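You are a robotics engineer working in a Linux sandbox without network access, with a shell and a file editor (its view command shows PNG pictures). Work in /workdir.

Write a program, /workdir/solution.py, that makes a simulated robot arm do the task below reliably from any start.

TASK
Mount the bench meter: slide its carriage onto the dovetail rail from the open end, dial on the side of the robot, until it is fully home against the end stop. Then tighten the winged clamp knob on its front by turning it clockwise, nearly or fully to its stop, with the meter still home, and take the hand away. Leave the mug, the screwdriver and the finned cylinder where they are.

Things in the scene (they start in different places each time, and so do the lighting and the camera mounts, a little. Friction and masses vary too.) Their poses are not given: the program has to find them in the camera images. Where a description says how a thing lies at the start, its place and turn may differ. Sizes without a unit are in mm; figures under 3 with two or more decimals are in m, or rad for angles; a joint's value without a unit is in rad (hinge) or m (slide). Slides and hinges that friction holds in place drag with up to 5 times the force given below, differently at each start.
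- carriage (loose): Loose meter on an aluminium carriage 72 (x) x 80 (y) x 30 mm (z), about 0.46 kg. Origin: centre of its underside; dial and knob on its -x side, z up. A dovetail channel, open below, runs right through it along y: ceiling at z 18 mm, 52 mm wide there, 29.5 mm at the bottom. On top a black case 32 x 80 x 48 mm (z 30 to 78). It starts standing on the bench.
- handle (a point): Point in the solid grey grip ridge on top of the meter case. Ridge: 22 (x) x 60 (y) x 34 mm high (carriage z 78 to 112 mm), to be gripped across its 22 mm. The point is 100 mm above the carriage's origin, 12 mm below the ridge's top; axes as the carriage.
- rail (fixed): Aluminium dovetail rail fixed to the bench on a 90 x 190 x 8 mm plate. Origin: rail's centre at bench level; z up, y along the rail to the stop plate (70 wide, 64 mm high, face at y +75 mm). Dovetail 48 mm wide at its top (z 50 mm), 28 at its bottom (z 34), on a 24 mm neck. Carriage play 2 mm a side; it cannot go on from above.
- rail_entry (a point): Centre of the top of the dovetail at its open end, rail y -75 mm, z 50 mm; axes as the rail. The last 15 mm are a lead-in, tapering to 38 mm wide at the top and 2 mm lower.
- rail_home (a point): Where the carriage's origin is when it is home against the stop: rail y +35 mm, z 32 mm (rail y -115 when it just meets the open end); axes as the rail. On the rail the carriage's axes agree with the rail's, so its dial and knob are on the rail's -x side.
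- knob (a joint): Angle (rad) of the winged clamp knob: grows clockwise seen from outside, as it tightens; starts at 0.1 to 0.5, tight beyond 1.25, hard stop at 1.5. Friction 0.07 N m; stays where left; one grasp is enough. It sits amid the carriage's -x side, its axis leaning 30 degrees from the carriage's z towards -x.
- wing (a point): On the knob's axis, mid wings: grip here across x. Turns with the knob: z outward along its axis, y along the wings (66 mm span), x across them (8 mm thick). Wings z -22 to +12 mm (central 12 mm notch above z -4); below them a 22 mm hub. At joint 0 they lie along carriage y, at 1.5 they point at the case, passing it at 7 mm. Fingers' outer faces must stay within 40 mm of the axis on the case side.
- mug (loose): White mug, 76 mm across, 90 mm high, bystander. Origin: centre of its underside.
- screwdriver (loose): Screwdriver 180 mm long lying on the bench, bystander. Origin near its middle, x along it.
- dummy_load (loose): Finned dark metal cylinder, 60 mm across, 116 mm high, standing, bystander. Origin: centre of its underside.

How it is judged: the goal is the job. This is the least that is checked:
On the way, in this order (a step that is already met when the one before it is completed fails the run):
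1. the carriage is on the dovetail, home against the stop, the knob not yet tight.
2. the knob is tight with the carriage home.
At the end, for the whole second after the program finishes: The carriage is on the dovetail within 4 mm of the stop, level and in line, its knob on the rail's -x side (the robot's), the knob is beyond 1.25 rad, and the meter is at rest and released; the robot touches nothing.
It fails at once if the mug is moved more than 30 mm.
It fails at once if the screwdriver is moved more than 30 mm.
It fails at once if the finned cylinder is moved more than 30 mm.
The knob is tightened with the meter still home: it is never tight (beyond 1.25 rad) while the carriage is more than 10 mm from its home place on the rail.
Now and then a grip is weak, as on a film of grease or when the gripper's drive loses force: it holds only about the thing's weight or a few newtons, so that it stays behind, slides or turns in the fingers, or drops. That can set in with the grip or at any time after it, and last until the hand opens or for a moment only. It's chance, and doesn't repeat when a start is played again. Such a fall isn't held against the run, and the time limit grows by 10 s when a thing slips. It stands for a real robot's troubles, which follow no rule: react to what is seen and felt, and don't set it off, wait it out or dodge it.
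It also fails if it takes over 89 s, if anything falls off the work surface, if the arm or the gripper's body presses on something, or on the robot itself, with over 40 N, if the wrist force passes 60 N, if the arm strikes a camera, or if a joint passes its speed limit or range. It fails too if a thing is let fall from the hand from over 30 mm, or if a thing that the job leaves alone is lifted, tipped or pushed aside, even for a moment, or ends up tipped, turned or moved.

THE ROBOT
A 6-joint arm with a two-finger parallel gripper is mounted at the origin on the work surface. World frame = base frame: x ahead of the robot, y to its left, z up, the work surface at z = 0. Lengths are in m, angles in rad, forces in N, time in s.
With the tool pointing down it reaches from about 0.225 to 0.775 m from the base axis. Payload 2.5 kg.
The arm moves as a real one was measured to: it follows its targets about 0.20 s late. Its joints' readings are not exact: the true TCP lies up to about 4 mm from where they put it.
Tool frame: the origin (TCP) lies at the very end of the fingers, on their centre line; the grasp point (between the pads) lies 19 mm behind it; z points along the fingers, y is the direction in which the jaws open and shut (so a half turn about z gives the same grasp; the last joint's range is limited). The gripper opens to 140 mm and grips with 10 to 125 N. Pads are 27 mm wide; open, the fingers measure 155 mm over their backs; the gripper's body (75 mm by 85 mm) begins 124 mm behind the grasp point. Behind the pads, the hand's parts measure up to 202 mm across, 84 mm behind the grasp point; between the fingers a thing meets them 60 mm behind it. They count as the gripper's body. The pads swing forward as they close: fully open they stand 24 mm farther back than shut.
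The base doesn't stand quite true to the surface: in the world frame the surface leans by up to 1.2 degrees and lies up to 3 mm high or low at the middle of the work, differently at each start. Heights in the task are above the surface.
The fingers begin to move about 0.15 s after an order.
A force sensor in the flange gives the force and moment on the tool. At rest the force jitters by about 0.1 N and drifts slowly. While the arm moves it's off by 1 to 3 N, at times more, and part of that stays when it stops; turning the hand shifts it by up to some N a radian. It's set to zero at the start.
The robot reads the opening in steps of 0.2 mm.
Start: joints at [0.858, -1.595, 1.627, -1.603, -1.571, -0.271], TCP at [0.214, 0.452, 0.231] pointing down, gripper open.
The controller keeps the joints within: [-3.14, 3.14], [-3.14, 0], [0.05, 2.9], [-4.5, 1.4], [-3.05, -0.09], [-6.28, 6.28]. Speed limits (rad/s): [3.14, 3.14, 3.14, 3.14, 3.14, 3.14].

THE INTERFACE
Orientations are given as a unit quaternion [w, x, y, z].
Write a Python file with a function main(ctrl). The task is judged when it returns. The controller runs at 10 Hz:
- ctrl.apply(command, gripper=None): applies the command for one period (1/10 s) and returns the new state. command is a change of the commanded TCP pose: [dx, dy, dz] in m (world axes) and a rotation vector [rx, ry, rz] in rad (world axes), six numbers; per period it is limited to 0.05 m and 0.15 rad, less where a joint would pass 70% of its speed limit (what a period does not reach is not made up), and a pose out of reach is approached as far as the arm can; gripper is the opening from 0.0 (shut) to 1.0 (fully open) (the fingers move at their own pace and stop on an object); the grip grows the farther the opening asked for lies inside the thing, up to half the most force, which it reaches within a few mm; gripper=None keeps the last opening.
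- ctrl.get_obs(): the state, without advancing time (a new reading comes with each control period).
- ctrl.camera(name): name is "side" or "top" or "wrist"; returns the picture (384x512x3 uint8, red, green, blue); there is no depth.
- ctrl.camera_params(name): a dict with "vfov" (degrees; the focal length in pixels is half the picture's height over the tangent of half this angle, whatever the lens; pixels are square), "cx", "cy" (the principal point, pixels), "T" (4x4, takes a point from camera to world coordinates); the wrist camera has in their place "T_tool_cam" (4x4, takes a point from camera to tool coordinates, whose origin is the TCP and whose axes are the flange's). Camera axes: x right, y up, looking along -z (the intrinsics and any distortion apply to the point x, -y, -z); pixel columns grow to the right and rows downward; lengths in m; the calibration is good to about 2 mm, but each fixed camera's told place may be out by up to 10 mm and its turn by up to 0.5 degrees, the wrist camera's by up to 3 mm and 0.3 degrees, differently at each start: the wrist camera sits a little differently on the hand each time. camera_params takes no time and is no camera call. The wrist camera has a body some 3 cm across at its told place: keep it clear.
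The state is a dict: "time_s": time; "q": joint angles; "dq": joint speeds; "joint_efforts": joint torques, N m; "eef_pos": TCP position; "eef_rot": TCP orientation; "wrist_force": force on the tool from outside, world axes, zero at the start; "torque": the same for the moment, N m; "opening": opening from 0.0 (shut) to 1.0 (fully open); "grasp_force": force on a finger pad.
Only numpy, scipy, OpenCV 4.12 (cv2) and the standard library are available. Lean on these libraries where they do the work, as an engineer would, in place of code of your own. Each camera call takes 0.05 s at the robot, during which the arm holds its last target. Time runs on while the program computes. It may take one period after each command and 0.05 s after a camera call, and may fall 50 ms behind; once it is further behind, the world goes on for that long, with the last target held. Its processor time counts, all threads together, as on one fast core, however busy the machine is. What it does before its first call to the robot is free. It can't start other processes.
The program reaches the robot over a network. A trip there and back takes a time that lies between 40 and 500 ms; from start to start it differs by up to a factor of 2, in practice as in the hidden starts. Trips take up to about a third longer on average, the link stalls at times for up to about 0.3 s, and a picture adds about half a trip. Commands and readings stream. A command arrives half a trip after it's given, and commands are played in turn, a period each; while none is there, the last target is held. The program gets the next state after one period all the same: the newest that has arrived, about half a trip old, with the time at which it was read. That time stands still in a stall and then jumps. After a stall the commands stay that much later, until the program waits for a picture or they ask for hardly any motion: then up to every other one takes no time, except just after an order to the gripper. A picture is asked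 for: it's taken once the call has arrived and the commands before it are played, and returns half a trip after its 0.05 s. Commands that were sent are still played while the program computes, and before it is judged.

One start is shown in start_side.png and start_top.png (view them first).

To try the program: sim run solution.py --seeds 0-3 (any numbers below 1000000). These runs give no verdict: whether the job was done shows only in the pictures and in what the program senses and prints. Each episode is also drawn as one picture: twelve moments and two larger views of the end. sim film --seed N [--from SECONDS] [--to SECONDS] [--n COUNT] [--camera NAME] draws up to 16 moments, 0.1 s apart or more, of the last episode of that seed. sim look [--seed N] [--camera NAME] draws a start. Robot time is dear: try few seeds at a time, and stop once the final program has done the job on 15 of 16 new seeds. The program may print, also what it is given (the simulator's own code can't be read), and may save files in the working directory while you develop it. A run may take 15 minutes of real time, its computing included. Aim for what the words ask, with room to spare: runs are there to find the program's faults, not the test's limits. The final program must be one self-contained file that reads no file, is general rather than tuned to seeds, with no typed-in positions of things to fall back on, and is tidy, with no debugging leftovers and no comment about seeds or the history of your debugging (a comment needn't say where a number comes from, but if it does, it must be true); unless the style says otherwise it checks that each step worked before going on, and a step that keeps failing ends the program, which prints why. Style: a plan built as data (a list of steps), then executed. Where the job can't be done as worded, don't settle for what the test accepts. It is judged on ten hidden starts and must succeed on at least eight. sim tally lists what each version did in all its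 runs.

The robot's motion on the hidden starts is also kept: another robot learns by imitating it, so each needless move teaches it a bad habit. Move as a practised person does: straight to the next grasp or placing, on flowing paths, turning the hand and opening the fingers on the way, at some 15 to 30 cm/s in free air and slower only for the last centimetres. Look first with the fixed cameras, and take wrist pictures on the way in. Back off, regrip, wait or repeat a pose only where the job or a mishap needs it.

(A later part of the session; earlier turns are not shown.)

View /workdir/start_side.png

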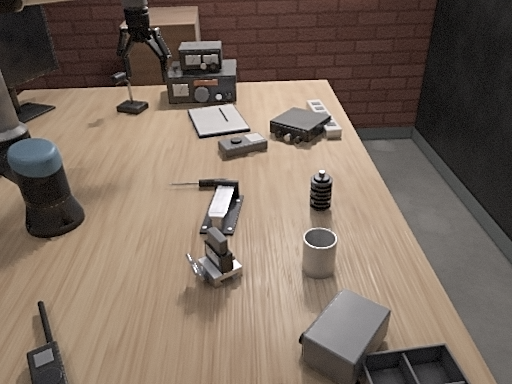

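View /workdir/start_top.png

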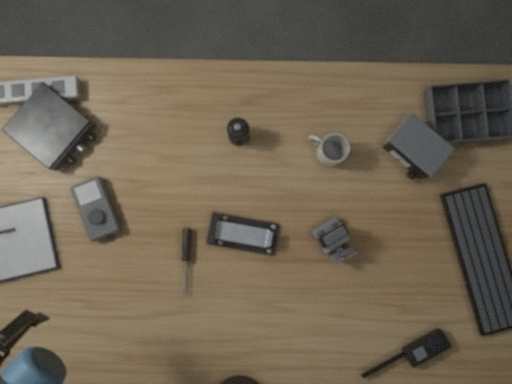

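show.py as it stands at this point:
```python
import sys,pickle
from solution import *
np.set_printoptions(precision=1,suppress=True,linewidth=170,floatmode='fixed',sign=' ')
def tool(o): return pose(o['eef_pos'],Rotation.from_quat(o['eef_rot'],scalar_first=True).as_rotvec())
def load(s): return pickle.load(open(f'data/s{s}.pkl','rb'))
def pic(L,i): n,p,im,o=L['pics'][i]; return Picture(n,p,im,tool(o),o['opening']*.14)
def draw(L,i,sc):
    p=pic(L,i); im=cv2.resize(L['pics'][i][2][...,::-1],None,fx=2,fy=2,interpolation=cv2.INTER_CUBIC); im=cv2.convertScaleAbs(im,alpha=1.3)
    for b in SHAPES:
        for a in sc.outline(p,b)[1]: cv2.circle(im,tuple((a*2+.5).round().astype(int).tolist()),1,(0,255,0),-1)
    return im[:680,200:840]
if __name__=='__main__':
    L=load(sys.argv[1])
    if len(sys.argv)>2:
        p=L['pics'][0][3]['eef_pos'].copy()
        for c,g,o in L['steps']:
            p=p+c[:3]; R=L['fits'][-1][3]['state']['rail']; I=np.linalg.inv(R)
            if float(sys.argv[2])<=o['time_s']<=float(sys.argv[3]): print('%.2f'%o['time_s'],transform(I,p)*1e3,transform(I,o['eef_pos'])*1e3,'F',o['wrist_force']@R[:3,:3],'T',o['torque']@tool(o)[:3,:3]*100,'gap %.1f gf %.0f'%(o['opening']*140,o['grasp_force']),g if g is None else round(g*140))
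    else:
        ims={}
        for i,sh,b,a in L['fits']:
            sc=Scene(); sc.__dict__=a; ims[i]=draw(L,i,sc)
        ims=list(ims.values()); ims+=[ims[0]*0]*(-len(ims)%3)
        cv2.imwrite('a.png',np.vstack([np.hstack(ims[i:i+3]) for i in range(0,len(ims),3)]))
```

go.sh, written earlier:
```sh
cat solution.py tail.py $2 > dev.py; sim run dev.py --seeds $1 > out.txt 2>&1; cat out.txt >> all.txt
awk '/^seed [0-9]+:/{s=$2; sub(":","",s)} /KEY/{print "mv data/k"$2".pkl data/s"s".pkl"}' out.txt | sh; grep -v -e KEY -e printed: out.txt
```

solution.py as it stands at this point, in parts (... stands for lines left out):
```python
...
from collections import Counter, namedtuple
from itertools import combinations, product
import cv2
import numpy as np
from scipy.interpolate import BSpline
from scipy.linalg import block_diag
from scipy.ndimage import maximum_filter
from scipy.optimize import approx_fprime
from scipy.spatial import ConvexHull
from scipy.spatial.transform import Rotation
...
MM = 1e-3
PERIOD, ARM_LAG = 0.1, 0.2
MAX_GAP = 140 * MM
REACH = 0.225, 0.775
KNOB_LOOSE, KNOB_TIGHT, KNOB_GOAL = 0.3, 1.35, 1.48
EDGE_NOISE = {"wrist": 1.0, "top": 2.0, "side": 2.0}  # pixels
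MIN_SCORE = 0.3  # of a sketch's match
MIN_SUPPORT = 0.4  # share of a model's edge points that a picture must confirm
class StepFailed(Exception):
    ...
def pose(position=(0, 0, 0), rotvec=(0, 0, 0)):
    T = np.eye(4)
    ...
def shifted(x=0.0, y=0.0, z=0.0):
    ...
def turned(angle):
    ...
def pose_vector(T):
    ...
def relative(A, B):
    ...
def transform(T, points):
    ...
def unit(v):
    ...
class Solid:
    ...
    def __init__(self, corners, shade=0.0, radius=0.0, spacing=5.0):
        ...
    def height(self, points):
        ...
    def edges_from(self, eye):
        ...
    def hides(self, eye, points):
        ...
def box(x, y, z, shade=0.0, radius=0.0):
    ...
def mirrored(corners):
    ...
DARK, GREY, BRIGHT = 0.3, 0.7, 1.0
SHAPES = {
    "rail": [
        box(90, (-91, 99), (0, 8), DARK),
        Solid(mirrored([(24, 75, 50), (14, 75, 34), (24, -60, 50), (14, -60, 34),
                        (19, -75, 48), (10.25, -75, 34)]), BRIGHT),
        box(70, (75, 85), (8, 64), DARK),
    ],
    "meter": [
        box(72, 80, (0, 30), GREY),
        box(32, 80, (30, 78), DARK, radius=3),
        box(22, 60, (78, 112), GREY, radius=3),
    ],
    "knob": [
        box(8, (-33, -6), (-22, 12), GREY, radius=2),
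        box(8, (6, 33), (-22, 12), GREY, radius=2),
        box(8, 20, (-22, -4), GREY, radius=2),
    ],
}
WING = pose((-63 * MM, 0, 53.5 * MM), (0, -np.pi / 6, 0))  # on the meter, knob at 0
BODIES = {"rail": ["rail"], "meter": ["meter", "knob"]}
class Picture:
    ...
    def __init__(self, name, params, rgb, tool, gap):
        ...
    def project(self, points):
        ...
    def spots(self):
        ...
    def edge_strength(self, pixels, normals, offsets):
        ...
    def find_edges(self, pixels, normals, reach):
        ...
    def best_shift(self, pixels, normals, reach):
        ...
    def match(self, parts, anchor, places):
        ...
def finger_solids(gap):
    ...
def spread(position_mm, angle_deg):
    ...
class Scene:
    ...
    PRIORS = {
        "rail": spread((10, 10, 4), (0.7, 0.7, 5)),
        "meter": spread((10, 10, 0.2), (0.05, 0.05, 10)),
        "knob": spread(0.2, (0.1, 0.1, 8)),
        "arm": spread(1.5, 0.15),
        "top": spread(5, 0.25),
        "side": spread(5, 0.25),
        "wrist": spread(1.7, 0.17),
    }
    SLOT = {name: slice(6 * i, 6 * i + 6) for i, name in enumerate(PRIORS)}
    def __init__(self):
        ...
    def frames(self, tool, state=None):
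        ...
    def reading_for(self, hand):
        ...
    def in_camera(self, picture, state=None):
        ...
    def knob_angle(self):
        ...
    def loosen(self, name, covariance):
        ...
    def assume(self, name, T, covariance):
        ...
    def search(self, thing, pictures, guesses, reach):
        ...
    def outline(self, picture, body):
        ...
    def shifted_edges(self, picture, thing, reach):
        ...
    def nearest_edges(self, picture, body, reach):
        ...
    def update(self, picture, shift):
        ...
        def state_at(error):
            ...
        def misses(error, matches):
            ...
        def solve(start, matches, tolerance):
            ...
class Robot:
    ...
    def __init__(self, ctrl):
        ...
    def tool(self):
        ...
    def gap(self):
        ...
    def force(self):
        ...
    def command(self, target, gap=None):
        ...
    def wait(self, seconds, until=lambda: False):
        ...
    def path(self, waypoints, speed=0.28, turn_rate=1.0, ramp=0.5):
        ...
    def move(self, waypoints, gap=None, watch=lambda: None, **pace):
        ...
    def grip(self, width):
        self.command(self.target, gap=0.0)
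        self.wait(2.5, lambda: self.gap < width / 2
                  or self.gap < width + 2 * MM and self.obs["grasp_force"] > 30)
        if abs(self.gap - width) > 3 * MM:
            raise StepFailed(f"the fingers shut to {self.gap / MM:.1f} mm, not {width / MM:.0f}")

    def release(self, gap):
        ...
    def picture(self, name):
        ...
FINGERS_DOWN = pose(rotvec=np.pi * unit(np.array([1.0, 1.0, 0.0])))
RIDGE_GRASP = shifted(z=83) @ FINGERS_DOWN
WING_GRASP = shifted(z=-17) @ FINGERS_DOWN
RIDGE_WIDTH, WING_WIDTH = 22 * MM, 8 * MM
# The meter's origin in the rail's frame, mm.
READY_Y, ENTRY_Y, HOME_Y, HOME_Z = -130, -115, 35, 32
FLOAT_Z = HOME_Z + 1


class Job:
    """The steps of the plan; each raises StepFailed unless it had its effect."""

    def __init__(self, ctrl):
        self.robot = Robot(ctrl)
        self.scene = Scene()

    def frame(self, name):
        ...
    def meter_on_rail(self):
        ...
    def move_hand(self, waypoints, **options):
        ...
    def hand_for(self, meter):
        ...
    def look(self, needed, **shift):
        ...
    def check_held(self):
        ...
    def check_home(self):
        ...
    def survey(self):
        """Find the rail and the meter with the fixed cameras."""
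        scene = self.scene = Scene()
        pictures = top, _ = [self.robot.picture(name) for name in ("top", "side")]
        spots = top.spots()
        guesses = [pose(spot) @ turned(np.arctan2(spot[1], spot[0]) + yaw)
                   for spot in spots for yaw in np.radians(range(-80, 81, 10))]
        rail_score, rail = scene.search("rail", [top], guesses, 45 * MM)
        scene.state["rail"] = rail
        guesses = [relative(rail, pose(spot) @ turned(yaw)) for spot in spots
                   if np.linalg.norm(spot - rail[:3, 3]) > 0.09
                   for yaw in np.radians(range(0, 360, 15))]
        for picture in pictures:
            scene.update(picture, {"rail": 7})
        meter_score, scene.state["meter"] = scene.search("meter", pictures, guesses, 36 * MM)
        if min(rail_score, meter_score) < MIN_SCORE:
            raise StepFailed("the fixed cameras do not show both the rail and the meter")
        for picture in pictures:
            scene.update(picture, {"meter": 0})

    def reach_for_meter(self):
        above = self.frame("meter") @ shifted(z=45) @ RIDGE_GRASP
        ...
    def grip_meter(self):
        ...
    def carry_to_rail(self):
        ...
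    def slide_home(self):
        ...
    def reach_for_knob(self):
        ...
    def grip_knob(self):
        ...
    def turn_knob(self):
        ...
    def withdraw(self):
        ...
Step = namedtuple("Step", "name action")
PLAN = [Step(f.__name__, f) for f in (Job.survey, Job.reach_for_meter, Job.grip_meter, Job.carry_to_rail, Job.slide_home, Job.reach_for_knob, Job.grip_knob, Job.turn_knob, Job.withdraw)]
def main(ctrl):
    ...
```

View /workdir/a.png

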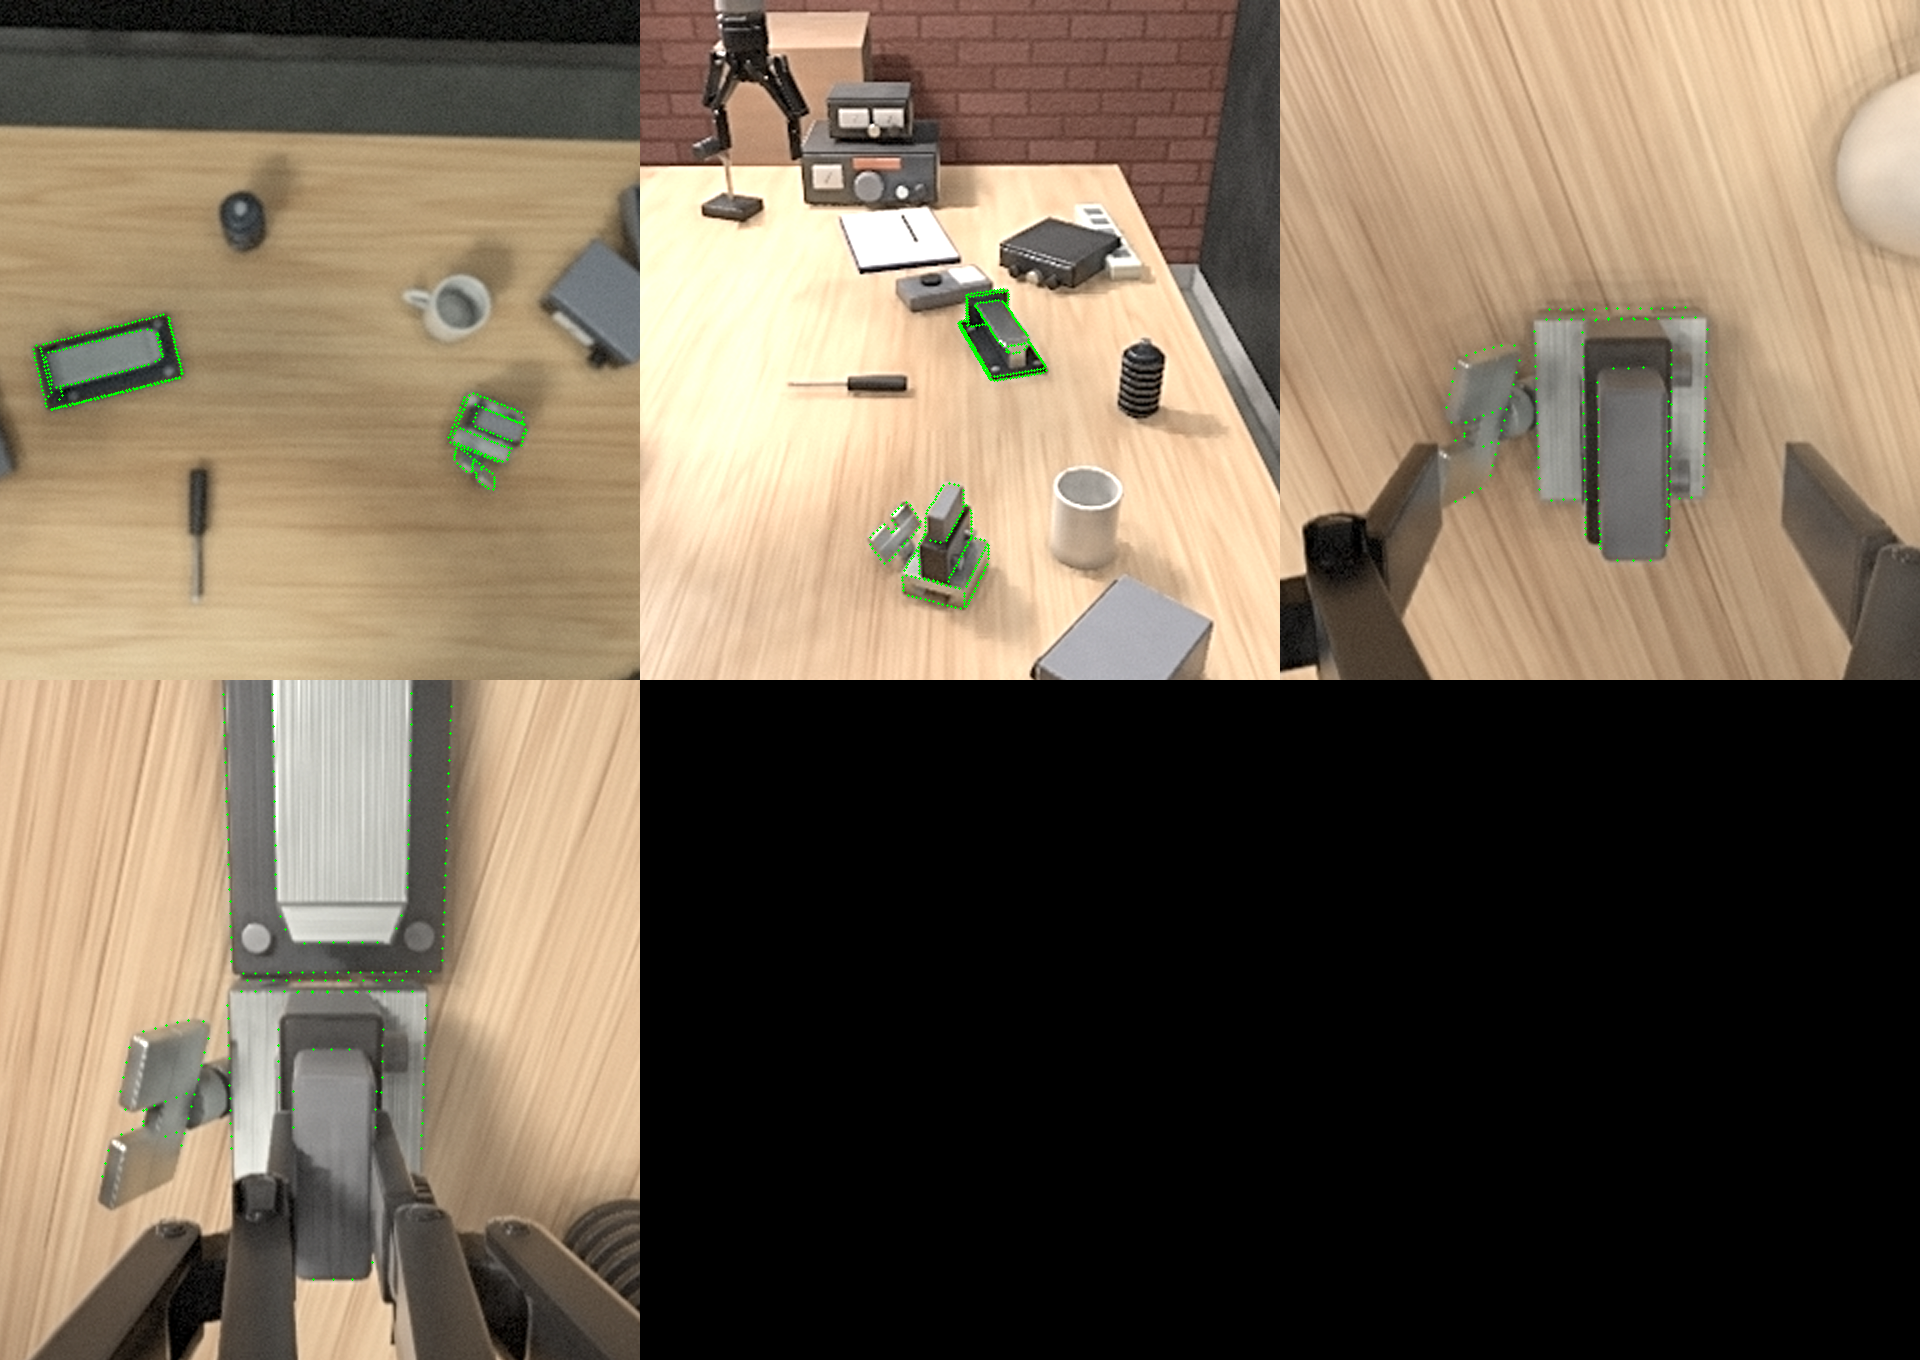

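```bash
cd /workdir; cat > ed.py <<'E'
s=open('solution.py').read()
def rep(a,b):
    global s
    assert s.count(a)==1,(s.count(a),a)
    s=s.replace(a,b); open('solution.py','w').write(s)
def between(a,b,new):
    i=s.index(a); j=s.index(b,i) if b else len(s); rep(s[i:j],new)
E
python3 - <<'E'
from ed import *
rep("class Job:",'''def yielding(force):
    """How far (mm) to give way to a force in one period."""
    return np.clip(0.015 * (force - np.clip(force, -2, 2)), -0.3, 0.3)


class Job:''')
rep("""        self.command(self.target, gap=0.0)
""","""        for gap in (width + 12 * MM, width + 4 * MM, 0.0):
            self.command(self.target, gap)
""")
rep("abs(self.gap - width) > 3 * MM","abs(self.gap - width) > 4 * MM")
rep("""            scene.update(picture, {"meter": 0})
""","""            scene.update(picture, {"meter": 0})
        scene.loosen("rail", spread((3, 3, 1), (0.3, 0.3, 1)))
        scene.loosen("meter", spread((4, 4, 0), (0, 0, 1)))
""")
E
sh go.sh 1; python3 show.py 1;  python3 show.py 1 5.3 6.5;  python3 show.py 1 8.8 40
```

View /workdir/a.png

```text
seed 1: ran (20.65 s, 1.0 s of it while the program computed)
  peaks (forces smoothed over 0.04 s; joint_speed as a share of its limit): {'wrist_N': 16.73, 'joint_speed': 0.39}
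      0.0 s  survey
          search rail 170 1.00 [610.05 221.99   0.     0.     0.    16.88]
          search meter 192 0.59 [-216.38 -480.36    0.      0.      0.    -31.88]
          side meter=0.85 knob=0.95 rail [612.37 219.09  -3.31   0.19   0.15  15.13] m [-216.36 -479.01   -0.     -0.      0.    -35.8 ] k 0.32 
      0.2 s  reach_for_meter
          wrist meter=0.92 knob=0.59 rail [611.21 212.6   -1.76   0.1    0.75  15.45] m [-217.44 -481.59    0.      0.      0.    -35.34] k 0.32 
      4.7 s  grip_meter
      5.9 s  carry_to_rail
          wrist meter=0.87 knob=0.88 rail=0.95 rail [615.64 212.36  -1.95   0.09   0.69  15.61] m [  -6.67 -127.77   33.02    0.05    0.12   -0.19] k 0.32 ('inhand', array([-0.56,  0.94,  0.67, -0.01, -0.  ,  0.02]))
      8.8 s  slide_home
     11.9 s  reach_for_knob
          wrist meter=0.95 knob=0.71 rail=0.98 rail [615.61 211.8   -1.57   0.09   0.71  15.64] m [-0.   34.51 32.09 -0.06  0.06 -0.54] k 0.33 
     14.1 s  grip_knob
     15.3 s  turn_knob
     17.5 s  withdraw
          wrist meter=0.93 knob=0.80 rail=0.86 rail [615.57 213.07  -1.2    0.13   0.68  15.66] m [-0.21 32.01 32.15 -0.01  0.18 -1.71] k 1.47 
    Traceback (most recent call last):
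      File "/workdir/dev.py", line 701, in main
        try: _main(Proxy(ctrl))
             ~~~~~^^^^^^^^^^^^^
      File "/workdir/dev.py", line 670, in main
        step.action(job)
        ~~~~~~~~~~~^^^^^
      File "/workdir/dev.py", line 657, in withdraw
        self.check_home()
        ~~~~~~~~~~~~~~~^^
      File "/workdir/dev.py", line 558, in check_home
        raise StepFailed(f"the meter is not home: at {x:.1f}, {y:.1f}, {z:.1f} mm on the rail")
    program.StepFailed: the meter is not home: at -0.2, 32.0, 32.1 mm on the rail
seed 1 drawn, picture: /workdir/pics/film_4_1.png
1 run
5.39 [-223.6 -480.4   83.1] [-223.5 -478.8   98.4] F [ 0.4  0.1 -0.4] T [-6.5 -0.9  0.7] gap 45.0 gf 0 None
5.49 [-223.6 -480.4   83.1] [-223.6 -479.6   90.6] F [ 1.0  0.2 -0.5] T [-6.0 -1.2  0.6] gap 45.0 gf 0 34
5.59 [-223.6 -480.4   83.1] [-223.6 -480.1   86.2] F [ 0.8  0.5 -0.4] T [-4.1  0.6  0.2] gap 45.0 gf 0 26
5.69 [-223.6 -480.4   83.1] [-223.6 -480.3   84.3] F [ 0.5  0.2 -0.0] T [-4.6  0.2 -0.2] gap 34.0 gf 0 0
5.79 [-223.6 -480.4   83.1] [-223.6 -480.4   83.6] F [ 0.5  0.2  0.0] T [-5.2  0.9  0.3] gap 26.1 gf 0 None
5.89 [-223.6 -480.4   83.1] [-223.4 -480.7   83.7] F [ 0.4  0.6  6.1] T [ 9.5  8.9  0.4] gap 19.9 gf 63 None
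5.99 [-223.6 -480.4   84.3] [-223.4 -480.7   83.8] F [ 0.1  1.0  6.2] T [ 18.6  13.5   1.0] gap 19.9 gf 63 None
6.09 [-222.7 -479.1   88.8] [-223.4 -480.6   83.8] F [ 1.4 -0.7  1.2] T [-44.2 -11.5   1.1] gap 19.9 gf 63 None
6.19 [-218.6 -472.9   95.7] [-223.6 -479.9   84.4] F [ 0.4  0.5 -5.1] T [-3.3 -2.0 -1.2] gap 19.9 gf 62 None
6.29 [-210.6 -461.1  101.9] [-222.5 -478.1   87.6] F [ 0.4 -0.1 -5.0] T [ -8.4 -14.8   0.3] gap 19.9 gf 62 None
6.39 [-200.3 -445.7  106.5] [-219.0 -473.1   93.0] F [-0.0 -0.1 -4.4] T [ -8.0 -18.6   0.7] gap 19.9 gf 62 None
6.49 [-189.2 -429.3  109.7] [-212.5 -463.7   98.6] F [ 0.4 -0.9 -4.8] T [ -9.4 -17.6   1.1] gap 19.9 gf 62 None
9.02 [  -1.8 -127.1  115.5] [  -5.1 -129.6  115.3] F [ 3.1  2.7 -4.4] T [-6.2 -2.5  3.4] gap 19.9 gf 62 None
9.12 [   1.2 -124.6  115.2] [  -4.4 -129.0  115.3] F [ 2.8  2.3 -4.2] T [-3.4 -6.2  3.5] gap 19.9 gf 62 None
9.22 [   1.2 -120.6  115.2] [  -2.5 -127.4  115.1] F [ 3.3  2.6 -4.0] T [-6.6 -3.2  4.0] gap 19.9 gf 62 None
9.32 [   1.2 -116.6  115.2] [  -0.5 -124.9  114.9] F [ 3.4  2.9 -4.5] T [-12.6  -5.3   3.4] gap 19.9 gf 62 None
9.42 [   1.2 -112.6  115.2] [   0.4 -121.6  114.8] F [ 3.3  2.8 -4.6] T [-10.4  -1.9   3.8] gap 19.9 gf 62 None
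9.52 [   1.2 -108.6  115.2] [   0.7 -117.9  114.7] F [ 3.3  2.8 -4.2] T [-9.5 -2.1  4.0] gap 19.9 gf 62 None
9.62 [   1.2 -104.6  115.2] [   0.9 -114.1  114.8] F [ 3.3  2.9 -4.1] T [-9.5 -2.1  4.3] gap 19.9 gf 62 None
9.72 [   1.3 -100.6  115.2] [   1.0 -110.2  114.7] F [ 3.5  2.6 -4.2] T [-8.7 -1.2  3.7] gap 19.9 gf 62 None
9.82 [  1.3 -96.2 115.2] [   1.0 -106.2  114.8] F [ 3.5  2.6 -4.1] T [-9.2 -1.8  4.1] gap 19.9 gf 62 None
9.92 [  1.3 -90.8 115.2] [   1.1 -102.3  115.0] F [ 3.1  2.5 -3.0] T [-4.0 -5.1  2.8] gap 19.9 gf 62 None
10.02 [  1.3 -84.1 115.2] [  1.1 -97.9 115.0] F [ 3.5  2.5 -2.7] T [ -5.0 -10.0   2.3] gap 19.9 gf 62 None
10.12 [  1.3 -75.8 115.2] [  1.1 -92.7 115.0] F [ 3.4  2.0 -2.3] T [ -5.1 -10.9   3.6] gap 19.9 gf 62 None
10.22 [  1.3 -65.6 115.2] [  1.2 -86.3 115.0] F [ 3.6  1.6 -2.4] T [ -4.5 -11.5   3.8] gap 19.9 gf 62 None
10.32 [  1.3 -54.6 115.2] [  1.2 -78.6 115.0] F [ 3.6  1.5 -2.2] T [ -4.3 -12.7   3.2] gap 19.9 gf 62 None
10.42 [  1.3 -43.6 115.2] [  1.2 -69.4 114.9] F [ 3.4  2.3 -2.6] T [ -5.4 -11.3   3.2] gap 19.9 gf 62 None
10.52 [  1.3 -32.6 115.2] [  1.3 -59.1 114.9] F [ 3.4  1.6 -2.5] T [-4.3 -8.5  4.8] gap 19.9 gf 62 None
10.62 [  1.3 -21.6 115.2] [  1.3 -48.3 114.9] F [ 3.9  2.1 -2.6] T [-4.1 -7.6  4.1] gap 19.9 gf 62 None
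10.72 [  1.3 -10.6 115.2] [  1.3 -37.5 114.9] F [ 3.0  2.1 -2.0] T [-4.6 -7.3  3.1] gap 19.9 gf 62 None
10.82 [   1.3    0.4  115.2] [  1.3 -26.5 114.9] F [ 3.2  3.0 -2.3] T [-4.3 -8.0  3.8] gap 19.9 gf 62 None
10.92 [   1.3   10.6  115.1] [  1.3 -15.5 115.0] F [ 3.6  2.5 -2.1] T [-3.5 -8.2  3.2] gap 19.9 gf 62 None
11.02 [   1.3   17.7  115.1] [  1.3  -4.6 114.9] F [ 3.2  2.4 -1.9] T [-4.5 -6.6  3.4] gap 19.9 gf 62 None
11.12 [   1.4   22.8  115.1] [   1.3    5.3  115.0] F [ 3.4  2.4 -2.0] T [-4.6 -2.9  3.9] gap 19.9 gf 62 None
11.22 [   1.4   26.3  115.1] [   1.3   13.4  114.9] F [ 3.4  2.8 -1.6] T [-4.2 -1.7  3.1] gap 19.9 gf 62 None
11.32 [   1.4   28.8  115.2] [   1.3   19.5  114.9] F [ 3.6  3.2 -1.7] T [-4.3 -1.5  3.8] gap 19.9 gf 62 None
11.42 [   1.4   30.6  115.2] [   1.3   23.9  115.0] F [ 3.6  2.5 -2.1] T [-4.0 -4.1  3.5] gap 19.9 gf 62 None
11.52 [   1.4   31.8  115.2] [   1.2   27.0  115.0] F [ 3.5  2.1 -1.8] T [-4.2 -5.9  3.4] gap 19.9 gf 62 None
11.62 [   1.4   33.0  115.2] [   1.2   29.3  115.0] F [ 3.0  2.4 -2.2] T [-4.5 -6.5  2.9] gap 19.9 gf 62 None
11.72 [   1.4   34.2  115.2] [   1.2   30.9  114.9] F [ 3.3  1.9 -2.0] T [-4.6 -7.9  3.2] gap 19.9 gf 62 None
11.82 [   1.4   35.4  115.2] [   1.3   31.8  115.2] F [ 2.2 -3.1  0.8] T [  37.7 -200.2   -1.1] gap 19.9 gf 63 None
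11.92 [   1.4   36.6  115.2] [   1.3   32.2  115.3] F [ 1.1 -6.9  2.8] T [  72.4 -349.7   -6.8] gap 19.9 gf 63 None
12.02 [   1.4   36.6  115.2] [   1.4   32.7  115.5] F [  0.8 -11.1   4.6] T [ 101.4 -494.5  -10.4] gap 19.9 gf 63 50
12.12 [   1.4   36.6  115.2] [   1.4   33.2  115.7] F [  0.1 -13.6   5.6] T [ 120.0 -596.2  -14.2] gap 19.9 gf 63 None
12.22 [   1.4   36.6  115.2] [   1.4   36.0  115.3] F [ 3.6  3.0  0.0] T [-3.7  4.1  4.0] gap 40.2 gf 0 None
12.32 [   1.3   36.6  116.6] [   1.4   36.5  115.3] F [ 3.3  2.8  0.0] T [-4.2  1.1  3.0] gap 49.9 gf 0 None
12.42 [   1.0   36.6  122.5] [   1.3   36.5  115.5] F [ 3.2  2.5  0.1] T [-4.3 -0.3  3.4] gap 49.9 gf 0 None
12.52 [ -1.0  36.6 134.8] [   1.2   36.6  117.1] F [ 3.2  3.1  0.2] T [-5.1  0.9  3.9] gap 49.9 gf 0 None
12.62 [ -7.8  36.5 150.2] [   0.7   36.6  122.1] F [ 4.0  3.0 -0.5] T [-8.6  1.5  4.7] gap 49.9 gf 0 None
12.72 [-19.6  36.2 161.6] [ -1.4  36.6 131.7] F [ 3.5  2.5 -0.1] T [-12.7   0.6   3.4] gap 49.9 gf 0 None
12.82 [-33.3  35.9 167.6] [ -6.7  36.4 144.2] F [ 4.7  2.7  0.2] T [-11.4  -0.3   4.2] gap 49.9 gf 0 None
12.92 [-47.4  35.5 169.9] [-15.8  36.1 155.6] F [ 4.2  2.6  1.5] T [ 1.6 -2.1  2.8] gap 49.9 gf 0 None
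13.02 [-61.4  35.1 170.0] [-27.6  35.7 163.5] F [ 2.5  2.0  1.2] T [14.9 -5.1  2.1] gap 49.9 gf 0 None
13.12 [-74.5  34.7 167.8] [-40.7  35.3 167.9] F [ 2.6  2.8  1.6] T [29.8 -7.3  1.9] gap 49.9 gf 0 None
13.22 [-85.5  34.3 161.6] [-54.1  34.9 169.3] F [ 2.6  1.3  2.1] T [ 42.9 -10.7   0.2] gap 49.9 gf 0 None
13.32 [-90.6  34.0 148.5] [-66.9  34.5 167.8] F [ 1.8  2.3  1.7] T [ 56.7 -15.0  -0.2] gap 49.9 gf 0 None
13.42 [-87.4  33.8 131.8] [-77.5  34.2 162.0] F [-0.3  1.3  1.8] T [ 71.6 -20.6  -0.5] gap 49.9 gf 0 None
13.52 [-82.2  33.7 120.3] [-83.6  33.9 151.2] F [-1.1  1.5  1.7] T [ 87.9 -25.1  -0.9] gap 49.9 gf 0 None
13.62 [-79.4  33.7 115.1] [-84.7  33.8 137.8] F [-1.6  1.3  0.9] T [ 94.2 -28.1  -1.1] gap 49.9 gf 0 None
13.72 [-78.7  33.7 113.9] [-83.0  33.8 126.7] F [-1.4  1.4  0.6] T [ 92.6 -28.9  -1.6] gap 49.9 gf 0 None
13.82 [-78.7  33.7 113.9] [-80.9  33.7 119.5] F [-0.2  0.9  0.7] T [ 89.9 -27.4  -1.3] gap 49.9 gf 0 None
13.92 [-78.7  33.7 113.9] [-79.6  33.7 116.1] F [-0.8  1.6  1.3] T [ 88.8 -27.6  -1.9] gap 49.9 gf 0 None
14.23 [-77.4  33.5 111.8] [-78.8  33.7 114.0] F [-0.5  1.4  1.7] T [ 88.1 -28.3  -1.9] gap 49.9 gf 0 28
14.33 [-73.5  33.1 105.5] [-78.5  33.7 113.6] F [-1.0  1.1  1.9] T [ 87.9 -27.1  -1.7] gap 49.9 gf 0 None
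14.43 [-68.3  32.7  97.0] [-77.1  33.5 111.6] F [-1.0  1.6  1.6] T [ 88.4 -27.8  -1.3] gap 30.0 gf 0 None
14.53 [-63.2  32.4  88.5] [-74.0  33.2 106.9] F [-1.0  1.6  1.8] T [ 86.6 -28.0  -0.7] gap 28.1 gf 0 None
14.63 [-58.2  32.2  80.0] [-69.9  32.8 100.0] F [-0.7  1.4  1.8] T [ 86.9 -26.3  -2.3] gap 28.1 gf 0 None
14.73 [-54.5  32.1  73.5] [-65.2  32.5  92.1] F [-1.1  1.5  1.8] T [ 87.5 -26.6  -1.4] gap 28.1 gf 0 None
14.83 [-53.2  32.1  71.4] [-60.5  32.3  84.1] F [-0.5  1.5  1.6] T [ 87.6 -26.7  -1.2] gap 28.1 gf 0 None
14.93 [-53.2  32.1  71.4] [-56.9  32.1  77.6] F [-0.9  1.5  1.4] T [ 87.2 -26.5  -1.4] gap 28.1 gf 0 20
15.03 [-53.2  32.1  71.4] [-54.8  32.1  73.9] F [-0.7  0.9  1.4] T [ 87.7 -27.8  -2.6] gap 28.1 gf 0 12
15.13 [-53.2  32.1  71.4] [-53.9  32.1  72.3] F [-0.8  1.1  1.8] T [ 86.5 -27.1  -1.4] gap 20.1 gf 0 0
15.23 [-53.2  32.1  71.4] [-53.5  32.1  71.7] F [-1.0  1.4  1.7] T [ 86.7 -27.6  -2.4] gap 11.9 gf 0 None
15.33 [-53.2  32.1  71.4] [-53.1  32.0  71.9] F [-2.3  1.5  4.6] T [ 63.4 -33.2 -10.4] gap 5.4 gf 63 None
15.43 [-53.3  32.1  71.4] [-53.0  32.0  71.8] F [-2.1  1.4  5.2] T [ 61.6 -34.2 -10.6] gap 5.4 gf 63 None
15.53 [-53.3  32.1  71.4] [-53.0  32.1  71.9] F [-1.6  1.6  4.5] T [ 52.1 -25.3 -12.2] gap 5.4 gf 63 None
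15.63 [-53.3  32.1  71.4] [-52.9  32.0  71.9] F [-0.4  1.9  3.8] T [ 26.3   1.6 -16.6] gap 5.4 gf 62 None
15.73 [-53.3  32.1  71.4] [-52.9  32.1  72.0] F [-0.0  2.6  4.2] T [ 15.4  15.8 -20.4] gap 5.4 gf 62 None
15.83 [-53.3  32.1  71.4] [-52.9  32.2  72.0] F [-1.0  2.3  4.6] T [ 35.6   8.0 -29.1] gap 5.4 gf 63 None
15.93 [-53.3  32.1  71.5] [-52.9  32.2  72.0] F [-1.7  2.5  5.1] T [ 50.4   6.3 -29.5] gap 5.4 gf 63 None
16.03 [-53.3  32.1  71.5] [-53.0  32.2  72.0] F [-3.2  2.3  4.7] T [ 70.4   3.2 -28.9] gap 5.4 gf 63 None
16.13 [-53.3  32.1  71.5] [-53.0  32.3  71.9] F [-3.8  2.3  4.2] T [ 89.5  -5.2 -30.3] gap 5.4 gf 63 None
16.23 [-53.3  32.1  71.5] [-53.0  32.3  71.9] F [-4.0  2.5  4.2] T [101.4 -17.5 -30.0] gap 5.4 gf 63 None
16.33 [-53.3  32.1  71.5] [-53.1  32.3  71.8] F [-4.3  1.9  4.1] T [108.2 -31.1 -31.2] gap 5.4 gf 63 None
16.43 [-53.3  32.1  71.5] [-53.2  32.3  71.7] F [-4.8  1.9  3.5] T [111.1 -44.1 -30.4] gap 5.4 gf 63 None
16.53 [-53.4  32.1  71.5] [-53.2  32.3  71.7] F [-5.3  2.1  2.6] T [111.7 -56.0 -30.7] gap 5.4 gf 63 None
16.63 [-53.4  32.1  71.5] [-53.3  32.3  71.7] F [-5.4  1.7  2.1] T [108.4 -68.1 -30.8] gap 5.4 gf 63 None
16.73 [-53.4  32.1  71.5] [-53.4  32.4  71.6] F [-5.7  1.7  1.9] T [104.5 -78.1 -29.7] gap 5.4 gf 63 None
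16.83 [-53.5  32.1  71.5] [-53.4  32.4  71.6] F [-6.0  1.7  0.8] T [ 98.8 -89.1 -29.5] gap 5.4 gf 63 None
16.93 [-53.5  32.2  71.5] [-53.4  32.4  71.6] F [-6.3  1.4  1.3] T [ 92.1 -98.1 -30.2] gap 5.4 gf 63 None
17.03 [-53.6  32.2  71.5] [-53.5  32.4  71.5] F [-6.5  1.2  0.8] T [  83.7 -105.6  -28.3] gap 5.4 gf 63 None
17.13 [-53.6  32.2  71.5] [-53.5  32.4  71.6] F [-7.4  1.9  0.5] T [  75.0 -112.2  -27.6] gap 5.4 gf 62 None
17.23 [-53.7  32.2  71.5] [-53.6  32.4  71.6] F [-7.3  1.4 -0.1] T [  64.3 -115.6  -27.2] gap 5.4 gf 62 None
17.33 [-53.8  32.2  71.5] [-53.7  32.4  71.5] F [-7.8  1.4 -1.0] T [  54.8 -117.7  -26.8] gap 5.4 gf 62 None
17.43 [-53.8  32.2  71.5] [-53.7  32.4  71.6] F [-7.6  1.5 -0.5] T [  47.0 -114.5  -25.7] gap 5.4 gf 62 None
17.53 [-53.8  32.2  71.5] [-53.7  32.4  71.6] F [-7.1  1.4 -0.7] T [  39.5 -111.5  -24.9] gap 5.4 gf 62 None
17.63 [-53.8  32.2  71.5] [-53.8  32.4  71.6] F [-7.3  1.5 -0.8] T [  36.5 -111.5  -24.8] gap 5.4 gf 62 40
17.73 [-53.8  32.2  71.5] [-53.8  32.4  71.5] F [-7.3  1.5 -0.8] T [  34.2 -110.7  -25.6] gap 5.4 gf 62 None
17.83 [-53.8  32.2  71.5] [-53.8  32.3  71.5] F [-6.5  0.5 -1.7] T [  7.3 -95.0   1.8] gap 13.3 gf 0 None
17.93 [-53.8  32.2  71.5] [-53.8  32.2  71.5] F [-6.3  0.7 -1.7] T [  6.5 -94.0   1.0] gap 37.8 gf 0 None
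18.03 [-54.5  32.2  72.8] [-53.8  32.2  71.5] F [-6.3  0.2 -1.5] T [  7.9 -93.1   1.3] gap 40.0 gf 0 None
18.13 [-57.5  32.3  78.0] [-53.8  32.2  71.6] F [-6.3  0.5 -1.6] T [  6.9 -94.7   1.3] gap 40.0 gf 0 None
18.23 [-63.5  32.3  88.4] [-54.3  32.2  72.2] F [-6.2  0.2 -1.9] T [  7.1 -94.2   1.8] gap 40.0 gf 0 None
18.33 [-71.7  32.4 102.7] [-55.9  32.2  75.0] F [-5.6  0.1 -2.5] T [  7.7 -94.0   1.0] gap 40.0 gf 0 None
18.43 [-80.7  32.6 118.3] [-59.6  32.3  81.3] F [-6.0  0.1 -2.6] T [  7.1 -94.2   1.3] gap 40.0 gf 0 None
18.53 [-88.9  32.7 132.6] [-65.4  32.3  91.8] F [-6.3  0.2 -1.6] T [  6.4 -94.0   2.3] gap 40.0 gf 0 None
18.63 [-94.9  32.7 143.0] [-72.8  32.4 105.1] F [-5.9  0.2 -2.1] T [  7.2 -94.8   1.4] gap 40.0 gf 0 None
18.73 [-97.9  32.8 148.2] [-80.7  32.4 119.3] F [-6.8 -0.5 -1.5] T [  6.3 -93.4   0.1] gap 40.0 gf 0 None
18.83 [-98.6  32.8 149.5] [-87.8  32.6 131.8] F [-6.8  0.5 -1.0] T [  8.0 -94.4   2.0] gap 40.0 gf 0 None
18.93 [-98.6  32.8 149.5] [-93.0  32.7 141.0] F [-6.6 -0.2 -1.0] T [  7.1 -94.6   2.5] gap 40.0 gf 0 None
19.03 [-98.6  32.8 149.5] [-96.2  32.7 146.0] F [-6.8  0.1 -1.5] T [  8.6 -95.1   1.2] gap 40.0 gf 0 None
```

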